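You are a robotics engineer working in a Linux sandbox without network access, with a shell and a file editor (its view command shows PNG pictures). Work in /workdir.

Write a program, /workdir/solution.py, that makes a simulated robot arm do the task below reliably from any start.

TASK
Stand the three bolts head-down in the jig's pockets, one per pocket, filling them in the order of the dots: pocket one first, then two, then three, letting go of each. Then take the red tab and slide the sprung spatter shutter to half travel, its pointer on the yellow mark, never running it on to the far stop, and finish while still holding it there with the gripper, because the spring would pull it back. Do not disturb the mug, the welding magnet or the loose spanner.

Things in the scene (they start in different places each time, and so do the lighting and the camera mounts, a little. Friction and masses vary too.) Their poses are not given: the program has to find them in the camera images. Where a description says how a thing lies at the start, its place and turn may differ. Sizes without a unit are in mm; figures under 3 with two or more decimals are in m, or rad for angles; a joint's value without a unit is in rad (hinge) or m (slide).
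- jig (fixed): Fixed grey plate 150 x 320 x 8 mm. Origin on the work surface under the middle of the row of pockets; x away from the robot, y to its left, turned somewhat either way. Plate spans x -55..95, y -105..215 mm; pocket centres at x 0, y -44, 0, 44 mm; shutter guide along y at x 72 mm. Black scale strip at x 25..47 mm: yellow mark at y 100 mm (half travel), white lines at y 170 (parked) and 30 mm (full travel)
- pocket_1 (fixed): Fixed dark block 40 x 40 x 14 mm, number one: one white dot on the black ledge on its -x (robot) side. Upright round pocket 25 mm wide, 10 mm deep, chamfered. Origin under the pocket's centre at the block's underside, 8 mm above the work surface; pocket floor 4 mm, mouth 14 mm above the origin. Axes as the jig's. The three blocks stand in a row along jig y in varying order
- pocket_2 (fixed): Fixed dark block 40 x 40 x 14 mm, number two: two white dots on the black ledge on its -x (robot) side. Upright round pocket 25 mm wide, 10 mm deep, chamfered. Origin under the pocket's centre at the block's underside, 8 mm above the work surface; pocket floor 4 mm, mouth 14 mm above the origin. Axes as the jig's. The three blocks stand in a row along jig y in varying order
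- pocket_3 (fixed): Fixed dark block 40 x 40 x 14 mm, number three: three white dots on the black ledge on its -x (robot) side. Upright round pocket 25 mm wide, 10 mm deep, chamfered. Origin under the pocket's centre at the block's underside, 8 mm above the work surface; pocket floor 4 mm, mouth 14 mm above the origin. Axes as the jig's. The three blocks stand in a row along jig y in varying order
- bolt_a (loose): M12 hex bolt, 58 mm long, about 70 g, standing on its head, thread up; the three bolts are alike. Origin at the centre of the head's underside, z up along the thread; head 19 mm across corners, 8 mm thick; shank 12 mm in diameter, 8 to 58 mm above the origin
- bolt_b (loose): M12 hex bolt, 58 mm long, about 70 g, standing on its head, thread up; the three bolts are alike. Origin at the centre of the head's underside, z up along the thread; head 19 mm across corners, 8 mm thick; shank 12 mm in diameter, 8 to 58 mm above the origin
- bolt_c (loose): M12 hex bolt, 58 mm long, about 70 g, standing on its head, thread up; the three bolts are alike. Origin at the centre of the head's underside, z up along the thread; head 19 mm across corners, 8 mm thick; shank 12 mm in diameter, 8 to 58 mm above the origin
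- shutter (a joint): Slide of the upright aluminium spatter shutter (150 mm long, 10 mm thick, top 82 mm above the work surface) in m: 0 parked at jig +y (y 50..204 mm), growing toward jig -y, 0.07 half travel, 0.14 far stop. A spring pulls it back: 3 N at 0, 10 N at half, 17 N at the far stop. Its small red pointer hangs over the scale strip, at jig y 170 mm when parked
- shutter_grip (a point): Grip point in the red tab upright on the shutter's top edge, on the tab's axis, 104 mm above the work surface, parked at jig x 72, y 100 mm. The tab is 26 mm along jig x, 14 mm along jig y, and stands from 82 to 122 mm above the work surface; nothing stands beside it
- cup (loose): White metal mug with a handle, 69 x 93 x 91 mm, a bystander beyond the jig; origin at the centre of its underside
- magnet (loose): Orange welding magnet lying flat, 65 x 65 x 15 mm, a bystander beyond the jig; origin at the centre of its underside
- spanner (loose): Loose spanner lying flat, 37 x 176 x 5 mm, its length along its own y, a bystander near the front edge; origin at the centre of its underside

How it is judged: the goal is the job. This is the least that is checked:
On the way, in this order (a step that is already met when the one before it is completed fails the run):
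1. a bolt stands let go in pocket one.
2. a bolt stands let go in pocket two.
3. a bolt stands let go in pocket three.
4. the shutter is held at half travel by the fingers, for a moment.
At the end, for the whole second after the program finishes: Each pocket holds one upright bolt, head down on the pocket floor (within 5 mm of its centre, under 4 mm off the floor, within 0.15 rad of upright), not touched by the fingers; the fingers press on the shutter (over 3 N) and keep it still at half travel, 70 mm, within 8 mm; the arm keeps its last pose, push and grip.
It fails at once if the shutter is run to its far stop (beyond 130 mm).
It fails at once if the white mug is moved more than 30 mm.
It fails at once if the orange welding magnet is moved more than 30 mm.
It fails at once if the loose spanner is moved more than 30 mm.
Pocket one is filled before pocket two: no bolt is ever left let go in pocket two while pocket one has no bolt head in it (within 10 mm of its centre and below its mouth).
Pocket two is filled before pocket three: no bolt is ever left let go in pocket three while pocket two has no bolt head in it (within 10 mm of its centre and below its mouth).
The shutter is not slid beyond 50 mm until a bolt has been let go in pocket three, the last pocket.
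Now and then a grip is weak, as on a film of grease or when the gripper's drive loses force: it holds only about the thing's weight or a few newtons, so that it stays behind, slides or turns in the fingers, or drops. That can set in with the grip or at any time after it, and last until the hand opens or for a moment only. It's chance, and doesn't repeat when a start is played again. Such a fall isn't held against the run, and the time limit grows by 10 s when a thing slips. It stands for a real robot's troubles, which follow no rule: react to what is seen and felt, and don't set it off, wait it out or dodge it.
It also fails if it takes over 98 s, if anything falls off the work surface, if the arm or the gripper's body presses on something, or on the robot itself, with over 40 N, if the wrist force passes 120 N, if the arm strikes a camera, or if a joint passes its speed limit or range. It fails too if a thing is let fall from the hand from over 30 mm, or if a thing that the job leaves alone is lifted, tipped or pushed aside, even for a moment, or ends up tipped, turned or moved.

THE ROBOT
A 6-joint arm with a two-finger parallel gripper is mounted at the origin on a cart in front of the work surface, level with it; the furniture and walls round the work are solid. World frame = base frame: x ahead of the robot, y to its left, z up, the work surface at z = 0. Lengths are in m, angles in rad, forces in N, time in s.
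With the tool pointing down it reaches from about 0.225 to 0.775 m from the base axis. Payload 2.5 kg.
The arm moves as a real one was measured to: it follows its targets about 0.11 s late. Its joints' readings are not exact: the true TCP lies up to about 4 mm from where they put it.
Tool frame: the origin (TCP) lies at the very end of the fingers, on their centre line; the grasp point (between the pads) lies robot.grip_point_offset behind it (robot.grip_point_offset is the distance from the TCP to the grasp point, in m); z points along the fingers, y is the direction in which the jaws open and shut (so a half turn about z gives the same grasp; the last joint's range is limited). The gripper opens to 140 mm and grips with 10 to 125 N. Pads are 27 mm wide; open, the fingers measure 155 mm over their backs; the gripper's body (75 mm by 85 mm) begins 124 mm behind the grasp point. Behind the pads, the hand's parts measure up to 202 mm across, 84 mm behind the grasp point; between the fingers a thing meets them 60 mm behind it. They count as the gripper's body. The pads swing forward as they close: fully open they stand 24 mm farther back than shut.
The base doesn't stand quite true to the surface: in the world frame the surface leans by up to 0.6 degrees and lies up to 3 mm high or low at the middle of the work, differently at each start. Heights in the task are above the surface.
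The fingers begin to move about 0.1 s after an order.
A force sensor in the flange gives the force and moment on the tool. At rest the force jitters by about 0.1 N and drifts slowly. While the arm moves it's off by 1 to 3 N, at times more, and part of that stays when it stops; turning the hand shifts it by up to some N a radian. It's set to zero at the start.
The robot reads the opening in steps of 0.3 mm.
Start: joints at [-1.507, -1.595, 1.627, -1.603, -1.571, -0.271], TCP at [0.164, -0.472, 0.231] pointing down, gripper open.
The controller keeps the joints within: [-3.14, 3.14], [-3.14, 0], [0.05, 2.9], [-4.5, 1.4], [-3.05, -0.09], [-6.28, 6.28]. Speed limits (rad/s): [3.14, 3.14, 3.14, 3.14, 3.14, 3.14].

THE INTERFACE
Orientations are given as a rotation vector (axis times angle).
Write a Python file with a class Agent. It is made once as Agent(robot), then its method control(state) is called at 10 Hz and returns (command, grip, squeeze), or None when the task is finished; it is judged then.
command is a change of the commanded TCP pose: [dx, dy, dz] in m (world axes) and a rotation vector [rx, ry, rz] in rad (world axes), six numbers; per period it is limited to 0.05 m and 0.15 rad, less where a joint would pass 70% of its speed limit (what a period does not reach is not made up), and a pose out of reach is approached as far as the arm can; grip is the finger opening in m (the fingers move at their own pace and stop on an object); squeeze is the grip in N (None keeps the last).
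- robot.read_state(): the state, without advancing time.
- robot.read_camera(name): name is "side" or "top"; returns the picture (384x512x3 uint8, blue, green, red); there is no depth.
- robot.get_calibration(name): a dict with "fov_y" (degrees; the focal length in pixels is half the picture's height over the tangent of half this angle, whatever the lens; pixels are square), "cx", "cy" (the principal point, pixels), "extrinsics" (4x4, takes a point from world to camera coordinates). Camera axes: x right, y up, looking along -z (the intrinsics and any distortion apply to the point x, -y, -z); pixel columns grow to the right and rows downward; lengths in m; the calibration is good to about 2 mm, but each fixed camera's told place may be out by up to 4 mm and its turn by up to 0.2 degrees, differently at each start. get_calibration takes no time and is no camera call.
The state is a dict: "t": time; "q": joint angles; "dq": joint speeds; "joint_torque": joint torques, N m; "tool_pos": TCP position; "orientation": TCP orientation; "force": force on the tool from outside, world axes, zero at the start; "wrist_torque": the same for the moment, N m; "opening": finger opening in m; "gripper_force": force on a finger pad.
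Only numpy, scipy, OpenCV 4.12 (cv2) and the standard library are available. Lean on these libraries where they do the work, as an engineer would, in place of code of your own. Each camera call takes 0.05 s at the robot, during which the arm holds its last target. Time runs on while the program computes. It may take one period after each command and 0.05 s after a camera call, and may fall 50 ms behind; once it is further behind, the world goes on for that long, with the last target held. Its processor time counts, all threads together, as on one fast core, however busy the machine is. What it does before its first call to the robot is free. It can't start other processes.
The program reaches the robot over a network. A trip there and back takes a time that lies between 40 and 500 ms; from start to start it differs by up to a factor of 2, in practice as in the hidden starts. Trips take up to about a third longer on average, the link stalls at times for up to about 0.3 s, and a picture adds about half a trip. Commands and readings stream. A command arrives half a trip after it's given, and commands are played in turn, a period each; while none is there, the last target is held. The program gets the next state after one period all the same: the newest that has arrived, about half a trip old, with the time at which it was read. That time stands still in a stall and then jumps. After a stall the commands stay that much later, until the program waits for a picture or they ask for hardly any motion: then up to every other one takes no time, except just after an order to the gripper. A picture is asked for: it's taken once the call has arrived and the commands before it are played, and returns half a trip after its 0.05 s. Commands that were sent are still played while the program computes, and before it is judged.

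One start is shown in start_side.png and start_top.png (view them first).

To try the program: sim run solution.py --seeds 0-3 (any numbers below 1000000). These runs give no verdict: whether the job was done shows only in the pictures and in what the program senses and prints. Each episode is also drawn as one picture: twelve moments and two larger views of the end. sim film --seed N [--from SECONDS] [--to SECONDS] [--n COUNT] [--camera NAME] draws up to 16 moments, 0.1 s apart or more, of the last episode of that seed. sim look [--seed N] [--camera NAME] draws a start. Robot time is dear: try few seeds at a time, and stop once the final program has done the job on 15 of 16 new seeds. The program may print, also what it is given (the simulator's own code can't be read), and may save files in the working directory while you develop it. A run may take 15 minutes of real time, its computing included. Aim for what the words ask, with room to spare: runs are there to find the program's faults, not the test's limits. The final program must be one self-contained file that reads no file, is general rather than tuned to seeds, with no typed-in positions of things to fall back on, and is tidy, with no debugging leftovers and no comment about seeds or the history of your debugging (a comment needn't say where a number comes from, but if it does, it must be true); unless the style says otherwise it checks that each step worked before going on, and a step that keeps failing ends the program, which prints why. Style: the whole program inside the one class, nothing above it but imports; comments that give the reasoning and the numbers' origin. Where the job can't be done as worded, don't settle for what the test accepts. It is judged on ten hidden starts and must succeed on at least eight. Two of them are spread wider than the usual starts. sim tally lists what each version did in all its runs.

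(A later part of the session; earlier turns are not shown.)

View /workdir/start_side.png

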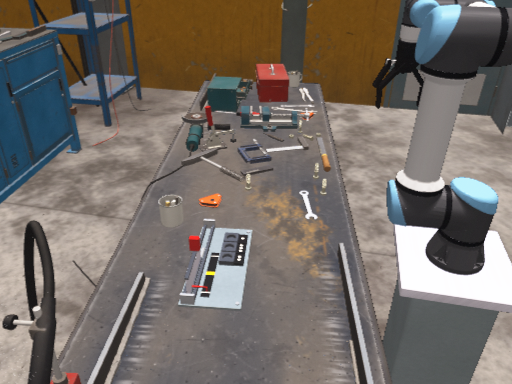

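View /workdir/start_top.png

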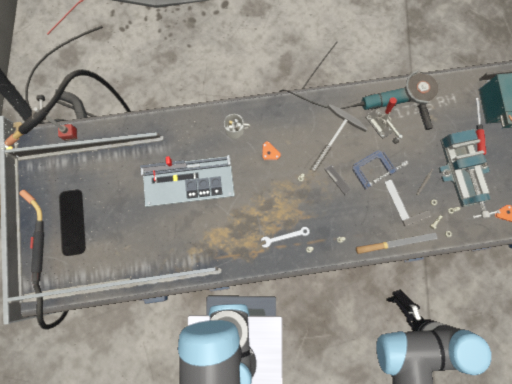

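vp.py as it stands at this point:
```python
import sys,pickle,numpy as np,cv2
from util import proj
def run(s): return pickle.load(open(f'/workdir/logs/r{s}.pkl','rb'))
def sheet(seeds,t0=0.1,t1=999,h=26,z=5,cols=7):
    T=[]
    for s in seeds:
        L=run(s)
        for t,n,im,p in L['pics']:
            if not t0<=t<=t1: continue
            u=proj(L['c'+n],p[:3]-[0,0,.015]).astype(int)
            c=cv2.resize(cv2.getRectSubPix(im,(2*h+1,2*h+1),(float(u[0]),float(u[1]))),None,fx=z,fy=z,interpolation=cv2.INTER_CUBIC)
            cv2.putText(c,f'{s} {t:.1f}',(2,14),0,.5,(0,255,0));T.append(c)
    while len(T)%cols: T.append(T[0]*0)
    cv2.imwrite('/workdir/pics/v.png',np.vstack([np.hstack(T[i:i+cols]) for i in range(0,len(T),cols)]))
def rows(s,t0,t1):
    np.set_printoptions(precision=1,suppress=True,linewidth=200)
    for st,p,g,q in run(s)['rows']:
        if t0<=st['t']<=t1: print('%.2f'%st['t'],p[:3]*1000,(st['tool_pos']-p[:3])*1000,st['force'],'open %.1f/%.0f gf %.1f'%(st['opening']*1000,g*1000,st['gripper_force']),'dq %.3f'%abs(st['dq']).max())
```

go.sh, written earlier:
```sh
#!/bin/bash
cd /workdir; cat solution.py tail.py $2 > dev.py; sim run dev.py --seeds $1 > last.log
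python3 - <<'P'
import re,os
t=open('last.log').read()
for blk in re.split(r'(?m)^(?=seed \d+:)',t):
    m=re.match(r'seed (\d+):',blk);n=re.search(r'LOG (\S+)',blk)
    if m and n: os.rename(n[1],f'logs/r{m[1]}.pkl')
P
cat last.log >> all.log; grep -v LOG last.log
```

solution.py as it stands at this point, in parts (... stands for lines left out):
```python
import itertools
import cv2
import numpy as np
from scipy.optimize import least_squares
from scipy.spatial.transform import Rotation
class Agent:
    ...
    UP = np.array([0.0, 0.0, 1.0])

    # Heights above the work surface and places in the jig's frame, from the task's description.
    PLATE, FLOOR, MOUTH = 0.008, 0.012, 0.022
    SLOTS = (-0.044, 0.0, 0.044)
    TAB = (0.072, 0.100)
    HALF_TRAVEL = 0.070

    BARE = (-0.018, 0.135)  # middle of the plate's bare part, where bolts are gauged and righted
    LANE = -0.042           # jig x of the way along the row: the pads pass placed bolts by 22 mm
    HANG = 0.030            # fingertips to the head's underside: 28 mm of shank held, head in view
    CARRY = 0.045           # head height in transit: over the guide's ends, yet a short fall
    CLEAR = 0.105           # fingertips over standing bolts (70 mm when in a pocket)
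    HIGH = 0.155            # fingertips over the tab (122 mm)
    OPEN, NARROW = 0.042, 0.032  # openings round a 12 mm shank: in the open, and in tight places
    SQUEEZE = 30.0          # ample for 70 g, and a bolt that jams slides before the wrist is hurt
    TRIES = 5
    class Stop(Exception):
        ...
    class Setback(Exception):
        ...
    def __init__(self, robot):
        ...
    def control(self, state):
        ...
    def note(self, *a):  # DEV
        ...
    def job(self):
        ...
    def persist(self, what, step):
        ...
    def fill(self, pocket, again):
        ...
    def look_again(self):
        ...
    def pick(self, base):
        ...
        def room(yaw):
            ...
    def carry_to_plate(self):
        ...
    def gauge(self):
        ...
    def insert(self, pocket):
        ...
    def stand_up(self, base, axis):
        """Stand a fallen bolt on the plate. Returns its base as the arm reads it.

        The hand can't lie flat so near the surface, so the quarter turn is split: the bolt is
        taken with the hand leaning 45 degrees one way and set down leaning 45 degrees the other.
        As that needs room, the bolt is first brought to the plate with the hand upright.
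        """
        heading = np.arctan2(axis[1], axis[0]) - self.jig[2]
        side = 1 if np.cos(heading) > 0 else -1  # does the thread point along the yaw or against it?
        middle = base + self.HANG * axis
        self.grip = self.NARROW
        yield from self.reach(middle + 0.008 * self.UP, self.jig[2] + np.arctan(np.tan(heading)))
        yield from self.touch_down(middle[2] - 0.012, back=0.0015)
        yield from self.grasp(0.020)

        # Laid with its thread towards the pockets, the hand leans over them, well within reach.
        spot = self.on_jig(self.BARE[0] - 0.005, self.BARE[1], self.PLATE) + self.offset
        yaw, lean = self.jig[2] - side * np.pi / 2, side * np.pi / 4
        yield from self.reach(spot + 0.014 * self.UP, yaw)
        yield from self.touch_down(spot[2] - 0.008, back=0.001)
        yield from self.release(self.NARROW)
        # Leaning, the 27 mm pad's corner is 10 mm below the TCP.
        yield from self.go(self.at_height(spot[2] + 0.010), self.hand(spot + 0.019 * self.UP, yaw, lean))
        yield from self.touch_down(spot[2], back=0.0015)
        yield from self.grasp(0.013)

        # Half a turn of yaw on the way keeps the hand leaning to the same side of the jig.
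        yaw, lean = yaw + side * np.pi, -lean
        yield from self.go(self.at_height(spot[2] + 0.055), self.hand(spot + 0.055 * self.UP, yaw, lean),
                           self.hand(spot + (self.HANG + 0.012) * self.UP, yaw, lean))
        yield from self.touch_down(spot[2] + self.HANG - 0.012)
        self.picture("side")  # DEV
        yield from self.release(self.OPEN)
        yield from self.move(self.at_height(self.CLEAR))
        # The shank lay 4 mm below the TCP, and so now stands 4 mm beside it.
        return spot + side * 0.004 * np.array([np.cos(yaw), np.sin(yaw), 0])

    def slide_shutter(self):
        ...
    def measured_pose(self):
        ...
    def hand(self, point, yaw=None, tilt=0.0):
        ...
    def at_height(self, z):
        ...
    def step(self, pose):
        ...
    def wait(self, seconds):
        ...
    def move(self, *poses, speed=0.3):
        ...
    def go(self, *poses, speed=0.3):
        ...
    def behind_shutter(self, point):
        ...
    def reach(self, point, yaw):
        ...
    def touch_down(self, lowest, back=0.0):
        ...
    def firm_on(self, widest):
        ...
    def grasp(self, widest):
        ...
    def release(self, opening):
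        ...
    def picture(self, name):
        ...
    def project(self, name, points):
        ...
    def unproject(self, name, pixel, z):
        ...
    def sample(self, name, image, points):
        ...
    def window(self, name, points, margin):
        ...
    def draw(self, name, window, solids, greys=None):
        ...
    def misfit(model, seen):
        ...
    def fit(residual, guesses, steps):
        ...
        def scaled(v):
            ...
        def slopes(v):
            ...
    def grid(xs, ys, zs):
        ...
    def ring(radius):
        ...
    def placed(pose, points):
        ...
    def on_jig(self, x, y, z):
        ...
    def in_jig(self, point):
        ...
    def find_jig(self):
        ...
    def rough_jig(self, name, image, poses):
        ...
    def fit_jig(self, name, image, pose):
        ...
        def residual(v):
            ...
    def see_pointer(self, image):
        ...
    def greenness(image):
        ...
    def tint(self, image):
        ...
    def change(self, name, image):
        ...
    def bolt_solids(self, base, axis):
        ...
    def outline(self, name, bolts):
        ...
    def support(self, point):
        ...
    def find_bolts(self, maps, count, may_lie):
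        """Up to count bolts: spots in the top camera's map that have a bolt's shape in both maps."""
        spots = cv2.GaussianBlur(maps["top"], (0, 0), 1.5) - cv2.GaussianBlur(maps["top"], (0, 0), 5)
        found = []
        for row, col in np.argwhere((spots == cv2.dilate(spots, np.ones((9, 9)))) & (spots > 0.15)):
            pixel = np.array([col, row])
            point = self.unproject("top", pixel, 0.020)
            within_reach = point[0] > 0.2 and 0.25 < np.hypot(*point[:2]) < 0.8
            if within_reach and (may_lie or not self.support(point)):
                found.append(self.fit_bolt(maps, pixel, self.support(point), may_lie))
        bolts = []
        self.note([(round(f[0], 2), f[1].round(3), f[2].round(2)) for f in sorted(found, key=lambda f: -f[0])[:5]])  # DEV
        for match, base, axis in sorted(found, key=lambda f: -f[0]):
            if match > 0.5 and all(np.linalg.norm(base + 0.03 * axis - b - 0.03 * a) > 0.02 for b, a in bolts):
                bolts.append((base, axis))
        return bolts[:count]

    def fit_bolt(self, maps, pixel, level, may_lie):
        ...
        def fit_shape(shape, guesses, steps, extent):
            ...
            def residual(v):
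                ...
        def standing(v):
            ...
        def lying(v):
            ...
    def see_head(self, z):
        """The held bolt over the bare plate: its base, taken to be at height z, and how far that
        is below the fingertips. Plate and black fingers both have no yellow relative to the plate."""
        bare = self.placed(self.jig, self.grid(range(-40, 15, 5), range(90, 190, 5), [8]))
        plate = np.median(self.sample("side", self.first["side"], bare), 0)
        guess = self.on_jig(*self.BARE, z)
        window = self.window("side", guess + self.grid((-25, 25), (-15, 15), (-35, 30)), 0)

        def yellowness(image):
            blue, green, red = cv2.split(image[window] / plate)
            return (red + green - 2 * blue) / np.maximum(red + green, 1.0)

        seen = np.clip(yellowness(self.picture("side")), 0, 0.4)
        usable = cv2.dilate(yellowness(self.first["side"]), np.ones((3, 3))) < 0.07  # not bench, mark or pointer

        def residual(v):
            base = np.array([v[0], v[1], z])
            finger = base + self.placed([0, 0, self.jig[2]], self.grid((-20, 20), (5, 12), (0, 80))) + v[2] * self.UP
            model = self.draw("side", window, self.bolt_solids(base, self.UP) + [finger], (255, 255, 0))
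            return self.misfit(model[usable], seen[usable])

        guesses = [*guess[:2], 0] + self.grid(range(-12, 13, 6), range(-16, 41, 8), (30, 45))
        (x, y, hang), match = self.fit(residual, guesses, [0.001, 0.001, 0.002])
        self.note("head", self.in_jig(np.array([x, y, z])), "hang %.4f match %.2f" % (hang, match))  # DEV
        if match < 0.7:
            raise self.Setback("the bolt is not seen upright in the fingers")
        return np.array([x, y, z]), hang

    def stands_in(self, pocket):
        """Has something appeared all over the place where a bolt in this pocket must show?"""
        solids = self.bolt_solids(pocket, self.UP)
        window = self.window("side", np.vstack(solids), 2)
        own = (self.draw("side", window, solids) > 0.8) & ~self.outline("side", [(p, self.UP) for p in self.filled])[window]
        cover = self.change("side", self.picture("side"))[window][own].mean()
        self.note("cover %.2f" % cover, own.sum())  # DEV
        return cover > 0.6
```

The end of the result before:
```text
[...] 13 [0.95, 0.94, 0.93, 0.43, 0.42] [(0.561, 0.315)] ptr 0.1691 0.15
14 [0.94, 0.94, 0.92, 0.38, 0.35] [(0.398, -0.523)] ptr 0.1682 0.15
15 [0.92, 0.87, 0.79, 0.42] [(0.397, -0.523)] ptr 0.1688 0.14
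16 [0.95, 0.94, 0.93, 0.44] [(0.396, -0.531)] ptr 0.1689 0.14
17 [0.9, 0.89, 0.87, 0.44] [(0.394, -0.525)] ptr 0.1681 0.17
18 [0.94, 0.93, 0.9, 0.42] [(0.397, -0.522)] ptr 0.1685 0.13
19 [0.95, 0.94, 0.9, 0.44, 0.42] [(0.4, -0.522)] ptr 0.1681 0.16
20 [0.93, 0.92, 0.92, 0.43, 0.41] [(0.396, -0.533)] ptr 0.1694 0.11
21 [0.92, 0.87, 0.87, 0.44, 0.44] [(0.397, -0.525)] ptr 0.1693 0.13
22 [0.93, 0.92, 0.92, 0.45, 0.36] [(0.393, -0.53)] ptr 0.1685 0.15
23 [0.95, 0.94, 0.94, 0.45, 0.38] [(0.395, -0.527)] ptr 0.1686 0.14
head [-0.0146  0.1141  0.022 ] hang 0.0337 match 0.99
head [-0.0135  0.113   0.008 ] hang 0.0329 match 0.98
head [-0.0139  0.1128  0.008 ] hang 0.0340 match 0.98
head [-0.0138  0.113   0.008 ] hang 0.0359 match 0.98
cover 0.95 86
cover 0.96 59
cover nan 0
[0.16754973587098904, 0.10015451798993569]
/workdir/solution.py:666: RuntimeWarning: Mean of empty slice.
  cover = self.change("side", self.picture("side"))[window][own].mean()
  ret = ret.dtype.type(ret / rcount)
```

```bash
cd /workdir; python3 - <<'E'
s=open('solution.py').read()
a=s.index('        own = (self.draw("side", window, solids) > 0.8)');b=s.index('        self.note("cover')
s=s[:a]+'''        # Pixels that a neighbour may cover too say little.
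        shared = self.outline("side", [(p, self.UP) for p in self.filled])[window]
        own = self.draw("side", window, solids) ** 2 * np.where(shared, 0.1, 1.0)
        cover = np.average(self.change("side", self.picture("side"))[window], weights=own)
'''+s[b:]
s=s.replace('match > 0.5 and','match > 0.6 and')
open('solution.py','w').write(s)
E
./go.sh 0,2,3,4
```

```text
seed 0: ran (46.48 s, 0.13 s of it while the program computed)
  peaks (forces smoothed over 0.04 s; joint_speed as a share of its limit): {'wrist_N': 22.25, 'joint_speed': 0.23}
  printed:
    0.0 [(0.94, array([ 0.6  , -0.238,  0.   ]), array([0., 0., 1.])), (0.93, array([ 0.362, -0.365,  0.   ]), array([0., 0., 1.])), (0.9, array([ 0.476, -0.153,  0.   ]), array([0., 0., 1.])), (0.44, array([ 0.397, -0.526,  0.   ]), array([0., 0., 1.]))]
    5.3 head [-0.0175  0.1361  0.045 ] hang 0.0312 match 0.99
    7.8 head [-0.0169  0.1359  0.008 ] hang 0.0318 match 0.98
    7.8 gauge True expected 0.0392 [-0.0011 -0.0005  0.0309] hang 0.0318
    12.1 insert True above floor -0.0008 [-4.4075 -1.2022  1.1156]
    13.3 cover 0.91 74.71053288099901
    17.9 head [-0.0185  0.1373  0.045 ] hang 0.0320 match 0.99
    20.2 head [-0.0169  0.135   0.008 ] hang 0.0324 match 0.99
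    20.2 gauge True expected 0.0391 [-0.0012 -0.0005  0.0313] hang 0.0324
    24.2 insert True above floor -0.0005 [-4.3045 -1.2534  0.4315]
    25.5 cover 0.91 78.45104056444677
    31.7 head [-0.0174  0.1375  0.045 ] hang 0.0315 match 0.89
    34.2 head [-0.0159  0.135   0.008 ] hang 0.0316 match 0.99
    34.2 gauge True expected 0.0384 [-0.0021 -0.0002  0.0311] hang 0.0316
    38.7 insert True above floor -0.0009 [-3.979  -1.1971  1.6224]
    40.0 cover 0.88 69.59043371918689
    44.1 shutter 0.07 0.00228287597382551 0.011865 60.90998411178589 [ 3.8141  6.858  -3.6621]
    45.0 shutter 0.07228287597382552 0.0004381807516510017 0.011865 60.87484002113342 [ 3.7728  7.2872 -3.9885]
seed 2: ran (45.46 s, 0.12 s of it while the program computed)
  peaks (forces smoothed over 0.04 s; joint_speed as a share of its limit): {'wrist_N': 24.38, 'joint_speed': 0.29}
  printed:
    0.0 [(0.93, array([ 0.58 , -0.315,  0.   ]), array([0., 0., 1.])), (0.92, array([ 0.493, -0.286,  0.   ]), array([0., 0., 1.])), (0.89, array([ 0.654, -0.188,  0.   ]), array([0., 0., 1.])), (0.4, array([ 0.401, -0.524,  0.   ]), array([0., 0., 1.]))]
    5.3 head [-0.02    0.1385  0.045 ] hang 0.0384 match 0.97
    8.4 head [-0.0184  0.1361  0.008 ] hang 0.0390 match 0.97
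    8.4 gauge True expected 0.0464 [ 0.0003 -0.0012  0.0326] hang 0.0390
    12.7 insert True above floor -0.0009 [0.7688 0.0401 0.7063]
    14.0 cover 0.91 71.1861419659258
    18.7 head [-0.0207  0.1383  0.045 ] hang 0.0320 match 0.98
    21.0 head [-0.0182  0.135   0.008 ] hang 0.0320 match 0.96
    21.0 gauge True expected 0.0336 [ 0.0001 -0.0012  0.0267] hang 0.0320
    25.7 insert True above floor -0.0013 [0.4909 0.2149 1.3756]
    27.0 cover 0.91 57.831588094819935
    31.4 head [-0.0204  0.1375  0.045 ] hang 0.0322 match 0.98
    33.9 head [-0.0186  0.1352  0.008 ] hang 0.0327 match 0.97
    33.9 gauge True expected 0.0349 [ 0.0004 -0.0015  0.027 ] hang 0.0327
    37.9 insert True above floor -0.0007 [0.7976 0.7196 1.7415]
    39.2 cover 0.90 56.594091211234456
    43.0 shutter 0.07 0.002715063970364459 0.011865 60.046618580818176 [ 6.8353  9.6438 -3.6543]
    43.9 shutter 0.07271506397036447 -0.00025565778260532024 0.011865 60.02207815647125 [ 7.5873 10.2425 -3.7138]
seed 3: ran (47.06 s, 0.12 s of it while the program computed)
  peaks (forces smoothed over 0.04 s; joint_speed as a share of its limit): {'wrist_N': 31.67, 'joint_speed': 0.24}
  printed:
    0.0 [(0.93, array([ 0.488, -0.294,  0.   ]), array([0., 0., 1.])), (0.93, array([ 0.534, -0.373,  0.   ]), array([0., 0., 1.])), (0.86, array([ 0.539, -0.171,  0.   ]), array([0., 0., 1.])), (0.55, array([0.751, 0.084, 0.   ]), array([0., 0., 1.])), (0.42, array([ 0.397, -0.529,  0.   ]), array([0., 0., 1.]))]
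    6.0 head [-0.0192  0.1339  0.045 ] hang 0.0386 match 0.98
    9.4 head [-0.019   0.1334  0.008 ] hang 0.0383 match 0.98
    9.4 gauge True expected 0.0466 [0.001  0.0017 0.0301] hang 0.0383
    13.7 insert True above floor -0.0002 [-1.3979  0.1556  1.5839]
    15.0 cover 0.89 85.73155817568394
    20.5 head [-0.0197  0.1363  0.045 ] hang 0.0291 match 0.98
    22.6 head [-0.0192  0.1348  0.008 ] hang 0.0293 match 0.98
    22.6 gauge True expected 0.0290 [0.0012 0.0019 0.023 ] hang 0.0293
    26.7 insert True above floor -0.0002 [-0.4185  0.461   0.9354]
    27.9 cover 0.84 43.181014546004036
    34.2 head [-0.0195  0.1364  0.045 ] hang 0.0312 match 0.98
    36.6 head [-0.0192  0.1346  0.008 ] hang 0.0309 match 0.98
    36.6 gauge True expected 0.0329 [0.0011 0.0023 0.025 ] hang 0.0309
    40.4 insert True above floor -0.0002 [-1.0724 -0.3129  1.2126]
    41.7 cover 0.85 47.31326433756976
    45.6 shutter 0.07 -0.00017606857476459847 0.011865 60.757665038108826 [-0.5865 10.6719  1.1245]
seed 4: ran (45.97 s, 0.12 s of it while the program computed)
  peaks (forces smoothed over 0.04 s; joint_speed as a share of its limit): {'wrist_N': 26.44, 'joint_speed': 0.26}
  printed:
    0.0 [(0.93, array([ 0.573, -0.284,  0.   ]), array([0., 0., 1.])), (0.87, array([ 0.524, -0.248,  0.   ]), array([0., 0., 1.])), (0.73, array([ 0.563, -0.339,  0.   ]), array([0., 0., 1.])), (0.45, array([ 0.395, -0.524,  0.   ]), array([0., 0., 1.]))]
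    5.8 head [-0.0165  0.1361  0.045 ] hang 0.0303 match 0.97
    8.4 head [-0.0164  0.137   0.008 ] hang 0.0299 match 0.98
    8.4 gauge True expected 0.0383 [-0.0019 -0.0015  0.0293] hang 0.0299
    12.4 insert True above floor 0.0002 [ 4.0306 -0.3613  1.7695]
    13.6 cover 0.91 84.41131049294124
    19.0 head [-0.0171  0.1354  0.045 ] hang 0.0304 match 0.80
    21.5 head [-0.0167  0.1353  0.008 ] hang 0.0304 match 0.98
    21.5 gauge True expected 0.0378 [-0.0017 -0.0018  0.0292] hang 0.0304
    25.8 insert True above floor 0.0007 [ 3.1238 -0.7851  0.6649]
    27.1 cover 0.89 76.57466698229976
    32.6 head [-0.0168  0.1349  0.045 ] hang 0.0294 match 0.80
    35.0 head [-0.0165  0.1349  0.008 ] hang 0.0295 match 0.98
    35.0 gauge True expected 0.0362 [-0.0018 -0.0016  0.0286] hang 0.0295
    39.1 insert True above floor 0.0003 [ 2.9469 -0.5349  1.4715]
    40.4 cover 0.89 56.21709837116305
    44.5 shutter 0.07 0.00044960482503957067 0.011865 62.0649790763855 [6.9338 9.476  3.9416]
seed 0 drawn, picture: /workdir/pics/film_30_0.png
seed 2 drawn, picture: /workdir/pics/film_30_2.png
seed 3 drawn, picture: /workdir/pics/film_30_3.png
seed 4 drawn, picture: /workdir/pics/film_30_4.png
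4 run
```

```bash
cd /workdir; python3 -c "
from vp import *
sheet([4,3],z=5,cols=7)"
```

View /workdir/pics/v.png

View /workdir/pics/film_30_0.png

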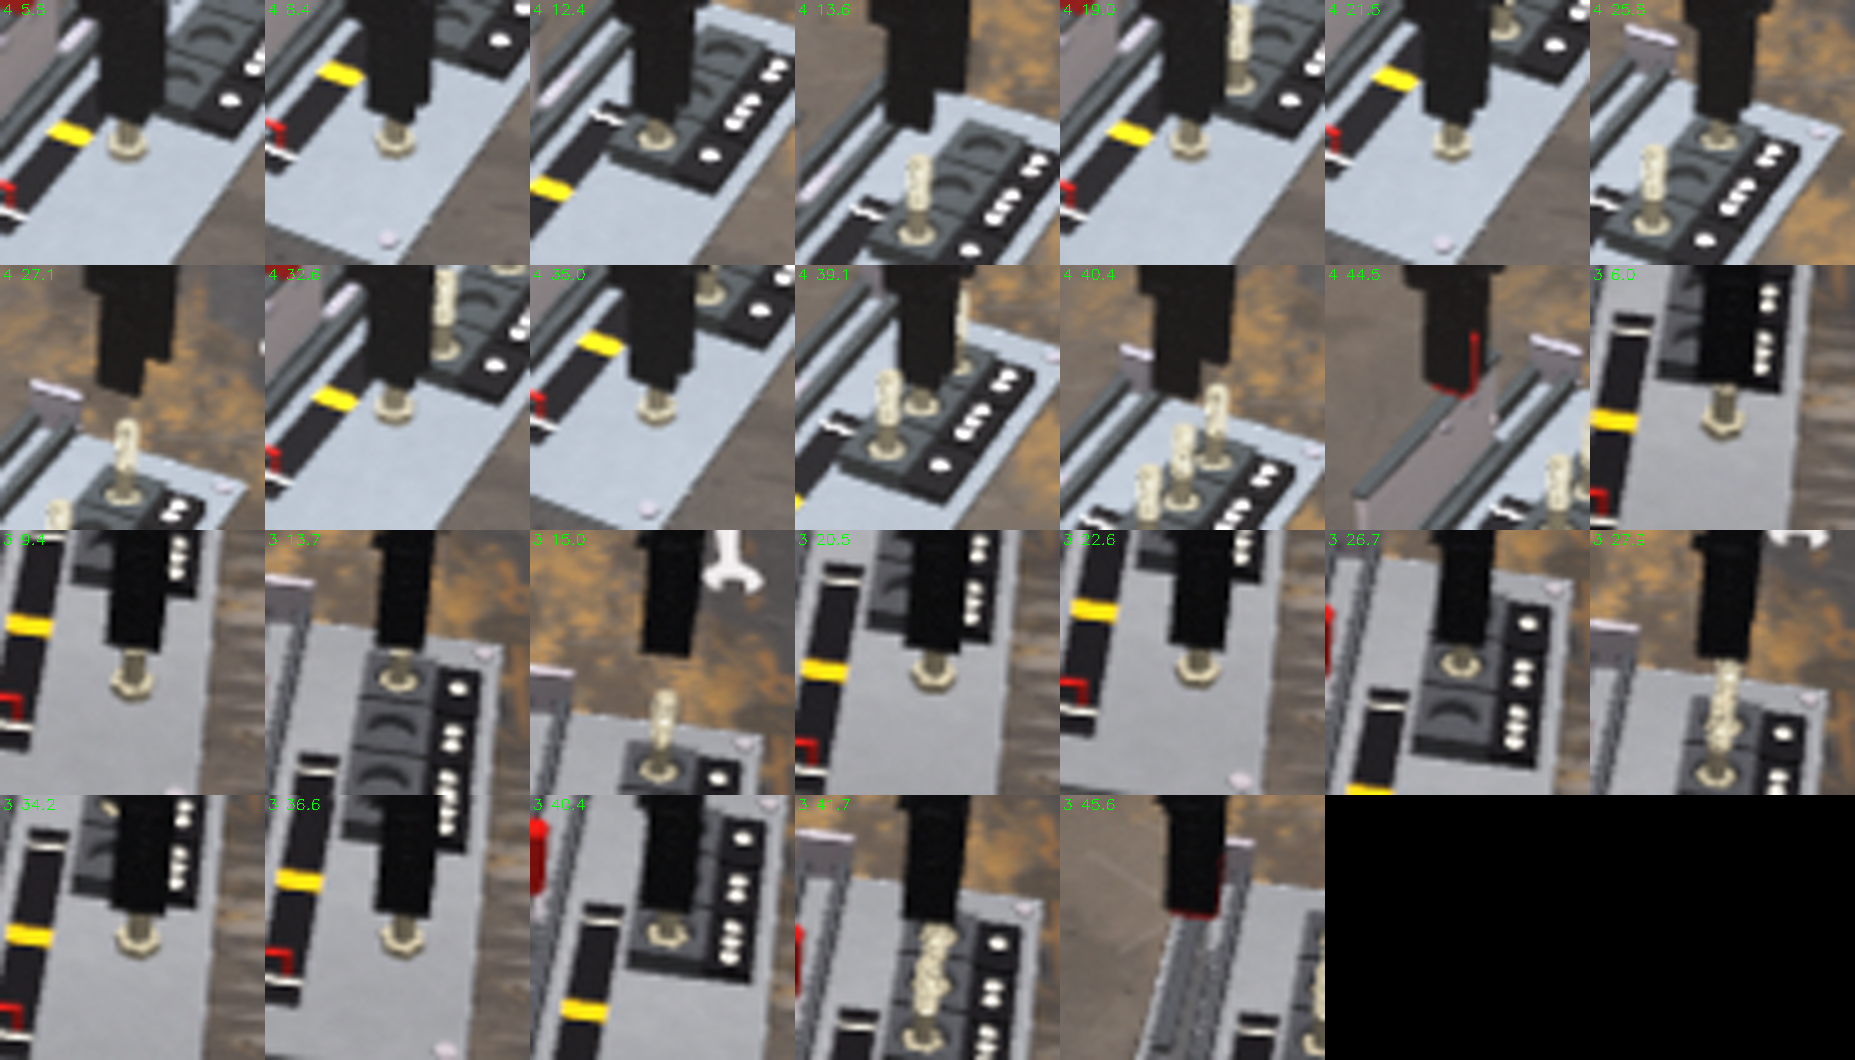

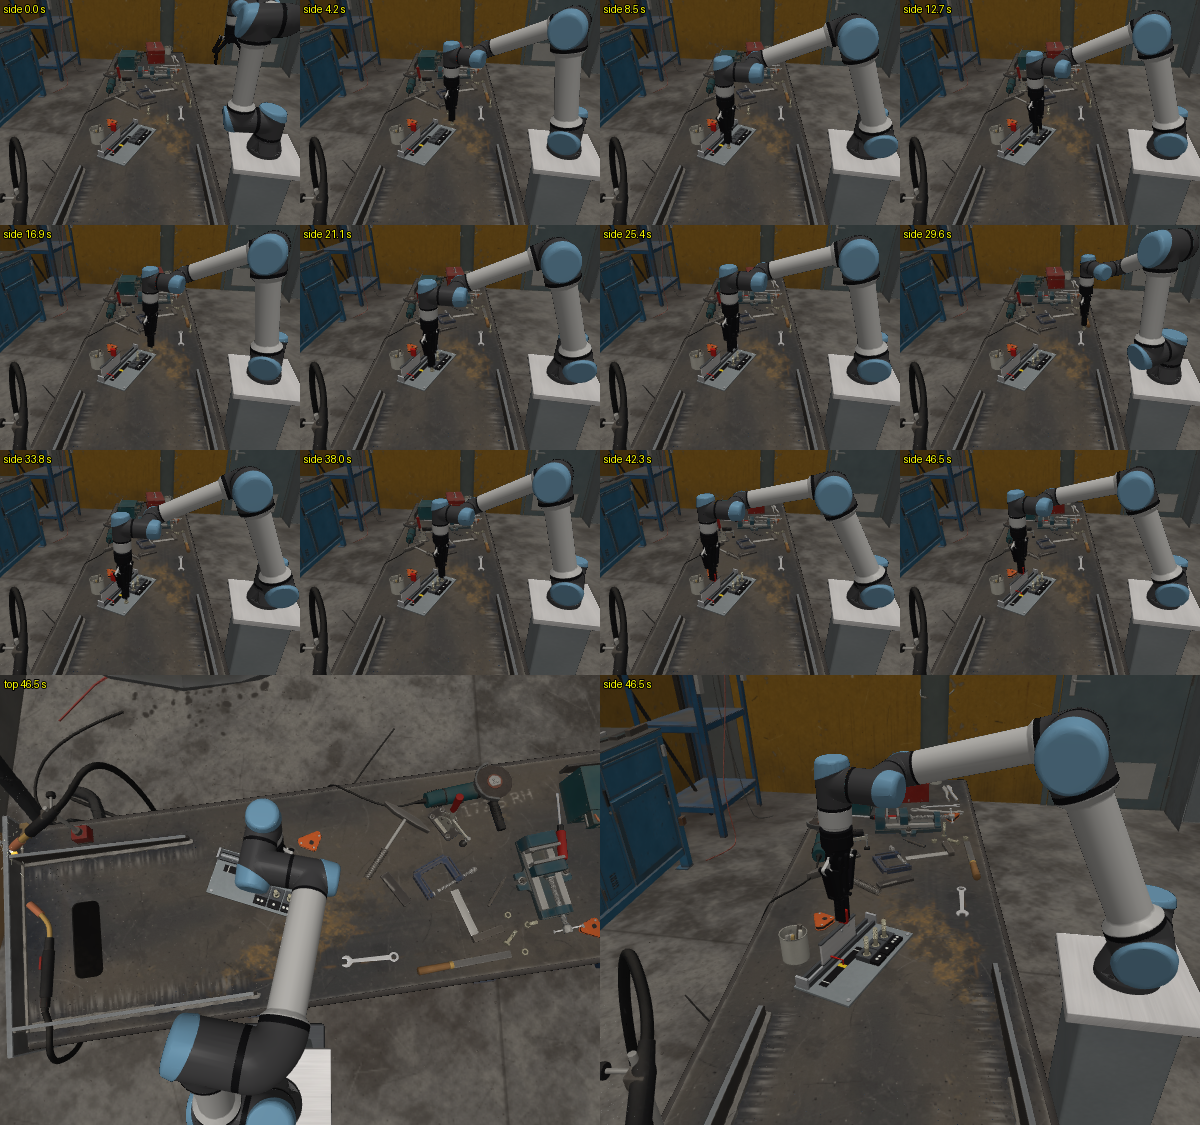

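```bash
cd /workdir; python3 - <<'E'
s=open('solution.py').read()
s=s.replace('''  # not bench, mark or pointer
''','''  # not bench, mark or pointer
        usable &= ~self.outline("side", [(p, self.UP) for p in self.filled])[window]
''')
s=s.replace('BARE = (-0.018, 0.135)','BARE = (-0.022, 0.138)').replace('self.BARE[0] - 0.005, self.BARE[1], self.PLATE','*self.BARE, self.PLATE')
open('solution.py','w').write(s)
E
mkdrop(){ cat > $1 <<E

_Dev = Agent
class Agent(_Dev):
    CARRY = 0.027
    left = None
    def control(s, state):
        out = super().control(state)
        if out is None: return out
        if s.left is None and s.holding and len(s.filled) == $2 and s.in_jig(s.pose[:3])[1] > $3:
            s.left = 3; print('TEST DROP', state['t'])
        if s.left:
            s.left -= 1; out = (out[0], 0.03, out[2])
        return out
E
}; mkdrop dropA.py 1 -0.14; mkdrop dropB.py 1 0.09; ./go.sh 5 dropA.py; ./go.sh 6 dropB.py
```

```text
seed 5: ran (95.06 s, 1.11 s of it while the program computed)
  peaks (forces smoothed over 0.04 s; joint_speed as a share of its limit): {'wrist_N': 38.02, 'joint_speed': 0.51}
  printed:
    0.0 [(0.93, array([ 0.445, -0.208,  0.   ]), array([0., 0., 1.])), (0.91, array([ 0.529, -0.22 ,  0.   ]), array([0., 0., 1.])), (0.89, array([ 0.59 , -0.194,  0.   ]), array([0., 0., 1.])), (0.46, array([ 0.395, -0.524,  0.   ]), array([0., 0., 1.]))]
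    6.2 head [-0.0234  0.1414  0.027 ] hang 0.0375 match 0.97
    8.8 head [-0.0216  0.1376  0.008 ] hang 0.0374 match 0.98
    8.8 gauge True expected 0.0455 [-0.0003  0.0005  0.0341] hang 0.0374
    13.2 insert True above floor -0.0012 [-0.8609 -2.0648  1.4774]
    14.5 cover 0.93 89.78531392070963
    TEST DROP 18.25
    18.9 SETBACK
    Setback at pocket 2: the fingers have lost their hold.
    23.1   hyp [0.489, 0.971, 0.921]
    23.1   hyp [0.914, 0.845, 0.65]
    23.1   hyp [0.507, 0.971, 0.92]
    23.1   hyp [0.528, 0.451, 0.451]
    23.1   hyp [0.539, 0.477, 0.464]
    23.1   hyp [0.434, 0.423, 0.428]
    23.1 [(0.97, array([0.528, 0.006, 0.01 ]), array([0.29, 0.95, 0.08])), (0.97, array([0.528, 0.006, 0.01 ]), array([0.29, 0.95, 0.08])), (0.91, array([ 0.529, -0.221,  0.   ]), array([0., 0., 1.])), (0.54, array([ 0.215, -0.528,  0.   ]), array([0., 0., 1.])), (0.53, array([ 0.238, -0.549,  0.   ]), array([0., 0., 1.]))]
    38.2 SETBACK
    Setback at pocket 2: the fingers have lost their hold.
    42.9   hyp [0.49, 0.965, 0.881]
    42.9   hyp [0.536, 0.965, 0.883]
    42.9   hyp [0.913, 0.914, 0.714]
    42.9   hyp [0.261, 0.187, 0.187]
    42.9   hyp [0.54, 0.47, 0.453]
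    42.9   hyp [0.174, 0.159, 0.163]
    42.9 [(0.97, array([0.578, 0.311, 0.019]), array([-0.15, -0.99, -0.08])), (0.96, array([0.578, 0.311, 0.019]), array([-0.15, -0.99, -0.08])), (0.91, array([ 0.529, -0.219, -0.002]), array([ 0.  , -0.1 ,  0.99])), (0.54, array([ 0.215, -0.528,  0.   ]), array([0., 0., 1.])), (0.26, array([ 0.238, -0.548,  0.   ]), array([0., 0., 1.]))]
    67.5 head [-0.0206  0.138   0.027 ] hang 0.0294 match 0.98
    69.8 head [-0.02    0.1379  0.008 ] hang 0.0296 match 0.97
    69.8 gauge True expected 0.0342 [-0.0017  0.0009  0.0269] hang 0.0296
    73.9 insert True above floor -0.0008 [-0.9136 -1.9819  0.8768]
    75.2 cover 0.90 77.10886845552785
    80.8 head [-0.0218  0.1394  0.027 ] hang 0.0315 match 0.98
    83.0 head [-0.0206  0.1375  0.008 ] hang 0.0316 match 0.98
    83.0 gauge True expected 0.0368 [-0.0011  0.0013  0.0295] hang 0.0316
    88.0 insert True above floor -0.0015 [-0.4063 -1.9978  0.6139]
    89.4 cover 0.94 69.65266672699703
    93.5 shutter 0.07 0.0017656170541876653 0.011865 60.7589328289032 [ 9.2881  7.613  -6.884 ]
seed 5 drawn, picture: /workdir/pics/film_31_5.png
1 run
seed 6: ran (78.31 s, 0.6 s of it while the program computed)
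  peaks (forces smoothed over 0.04 s; joint_speed as a share of its limit): {'wrist_N': 41.5, 'joint_speed': 0.57}
  printed:
    0.0 [(0.94, array([ 0.55 , -0.448,  0.   ]), array([0., 0., 1.])), (0.94, array([ 0.584, -0.281,  0.   ]), array([0., 0., 1.])), (0.93, array([ 0.616, -0.185,  0.   ]), array([0., 0., 1.])), (0.44, array([ 0.398, -0.527,  0.   ]), array([0., 0., 1.])), (0.4, array([0.748, 0.11 , 0.   ]), array([0., 0., 1.]))]
    6.1 head [-0.0239  0.1409  0.027 ] hang 0.0317 match 0.99
    8.4 head [-0.0227  0.1378  0.008 ] hang 0.0314 match 0.99
    8.4 gauge True expected 0.0397 [0.001  0.0002 0.0325] hang 0.0314
    12.5 insert True above floor -0.0003 [-3.6065 -1.6814  1.9657]
    13.8 cover 0.90 80.98897357327553
    TEST DROP 18.275
    19.0 SETBACK
    Setback at pocket 2: the fingers have lost their hold.
    23.3   hyp [0.953, 0.963, 0.854]
    23.3   hyp [0.637, 0.971, 0.896]
    23.3   hyp [0.638, 0.972, 0.896]
    23.3   hyp [0.273, 0.454, 0.455]
    23.3   hyp [0.514, 0.469, 0.456]
    23.3   hyp [0.453, 0.442, 0.443]
    23.3 [(0.97, array([0.445, 0.145, 0.019]), array([ 0.24,  0.97, -0.07])), (0.97, array([0.445, 0.145, 0.018]), array([ 0.24,  0.97, -0.07])), (0.96, array([ 0.55 , -0.449, -0.003]), array([ 0.01, -0.02,  1.  ])), (0.51, array([ 0.211, -0.529,  0.   ]), array([0., 0., 1.])), (0.46, array([ 0.186, -0.57 ,  0.007]), array([0.92, 0.4 , 0.02]))]
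    50.2 head [-0.0221  0.138   0.027 ] hang 0.0299 match 0.99
    52.6 head [-0.0213  0.1382  0.008 ] hang 0.0300 match 0.99
    52.6 gauge True expected 0.0390 [-0.0004  0.0001  0.0309] hang 0.0300
    57.0 insert True above floor -0.0003 [-3.2289 -0.4602  1.8163]
    58.3 cover 0.88 33.39006216860294
    64.5 head [-0.0239  0.1388  0.027 ] hang 0.0308 match 0.99
    66.8 head [-0.0234  0.1382  0.008 ] hang 0.0304 match 0.99
    66.8 gauge True expected 0.0397 [ 0.0015 -0.0003  0.0311] hang 0.0304
    70.8 insert True above floor -0.0003 [-3.2672 -1.0047  1.3963]
    72.1 cover 0.87 42.27815676714617
    75.9 shutter 0.07 0.0020037429779917043 0.011865 61.63125514984131 [-3.667  10.5706  3.1374]
    76.8 shutter 0.07200374297799171 -0.0004473597241478333 0.011865 61.62441551685333 [-3.1851 10.6031  2.8587]
seed 6 drawn, picture: /workdir/pics/film_32_6.png
1 run
```

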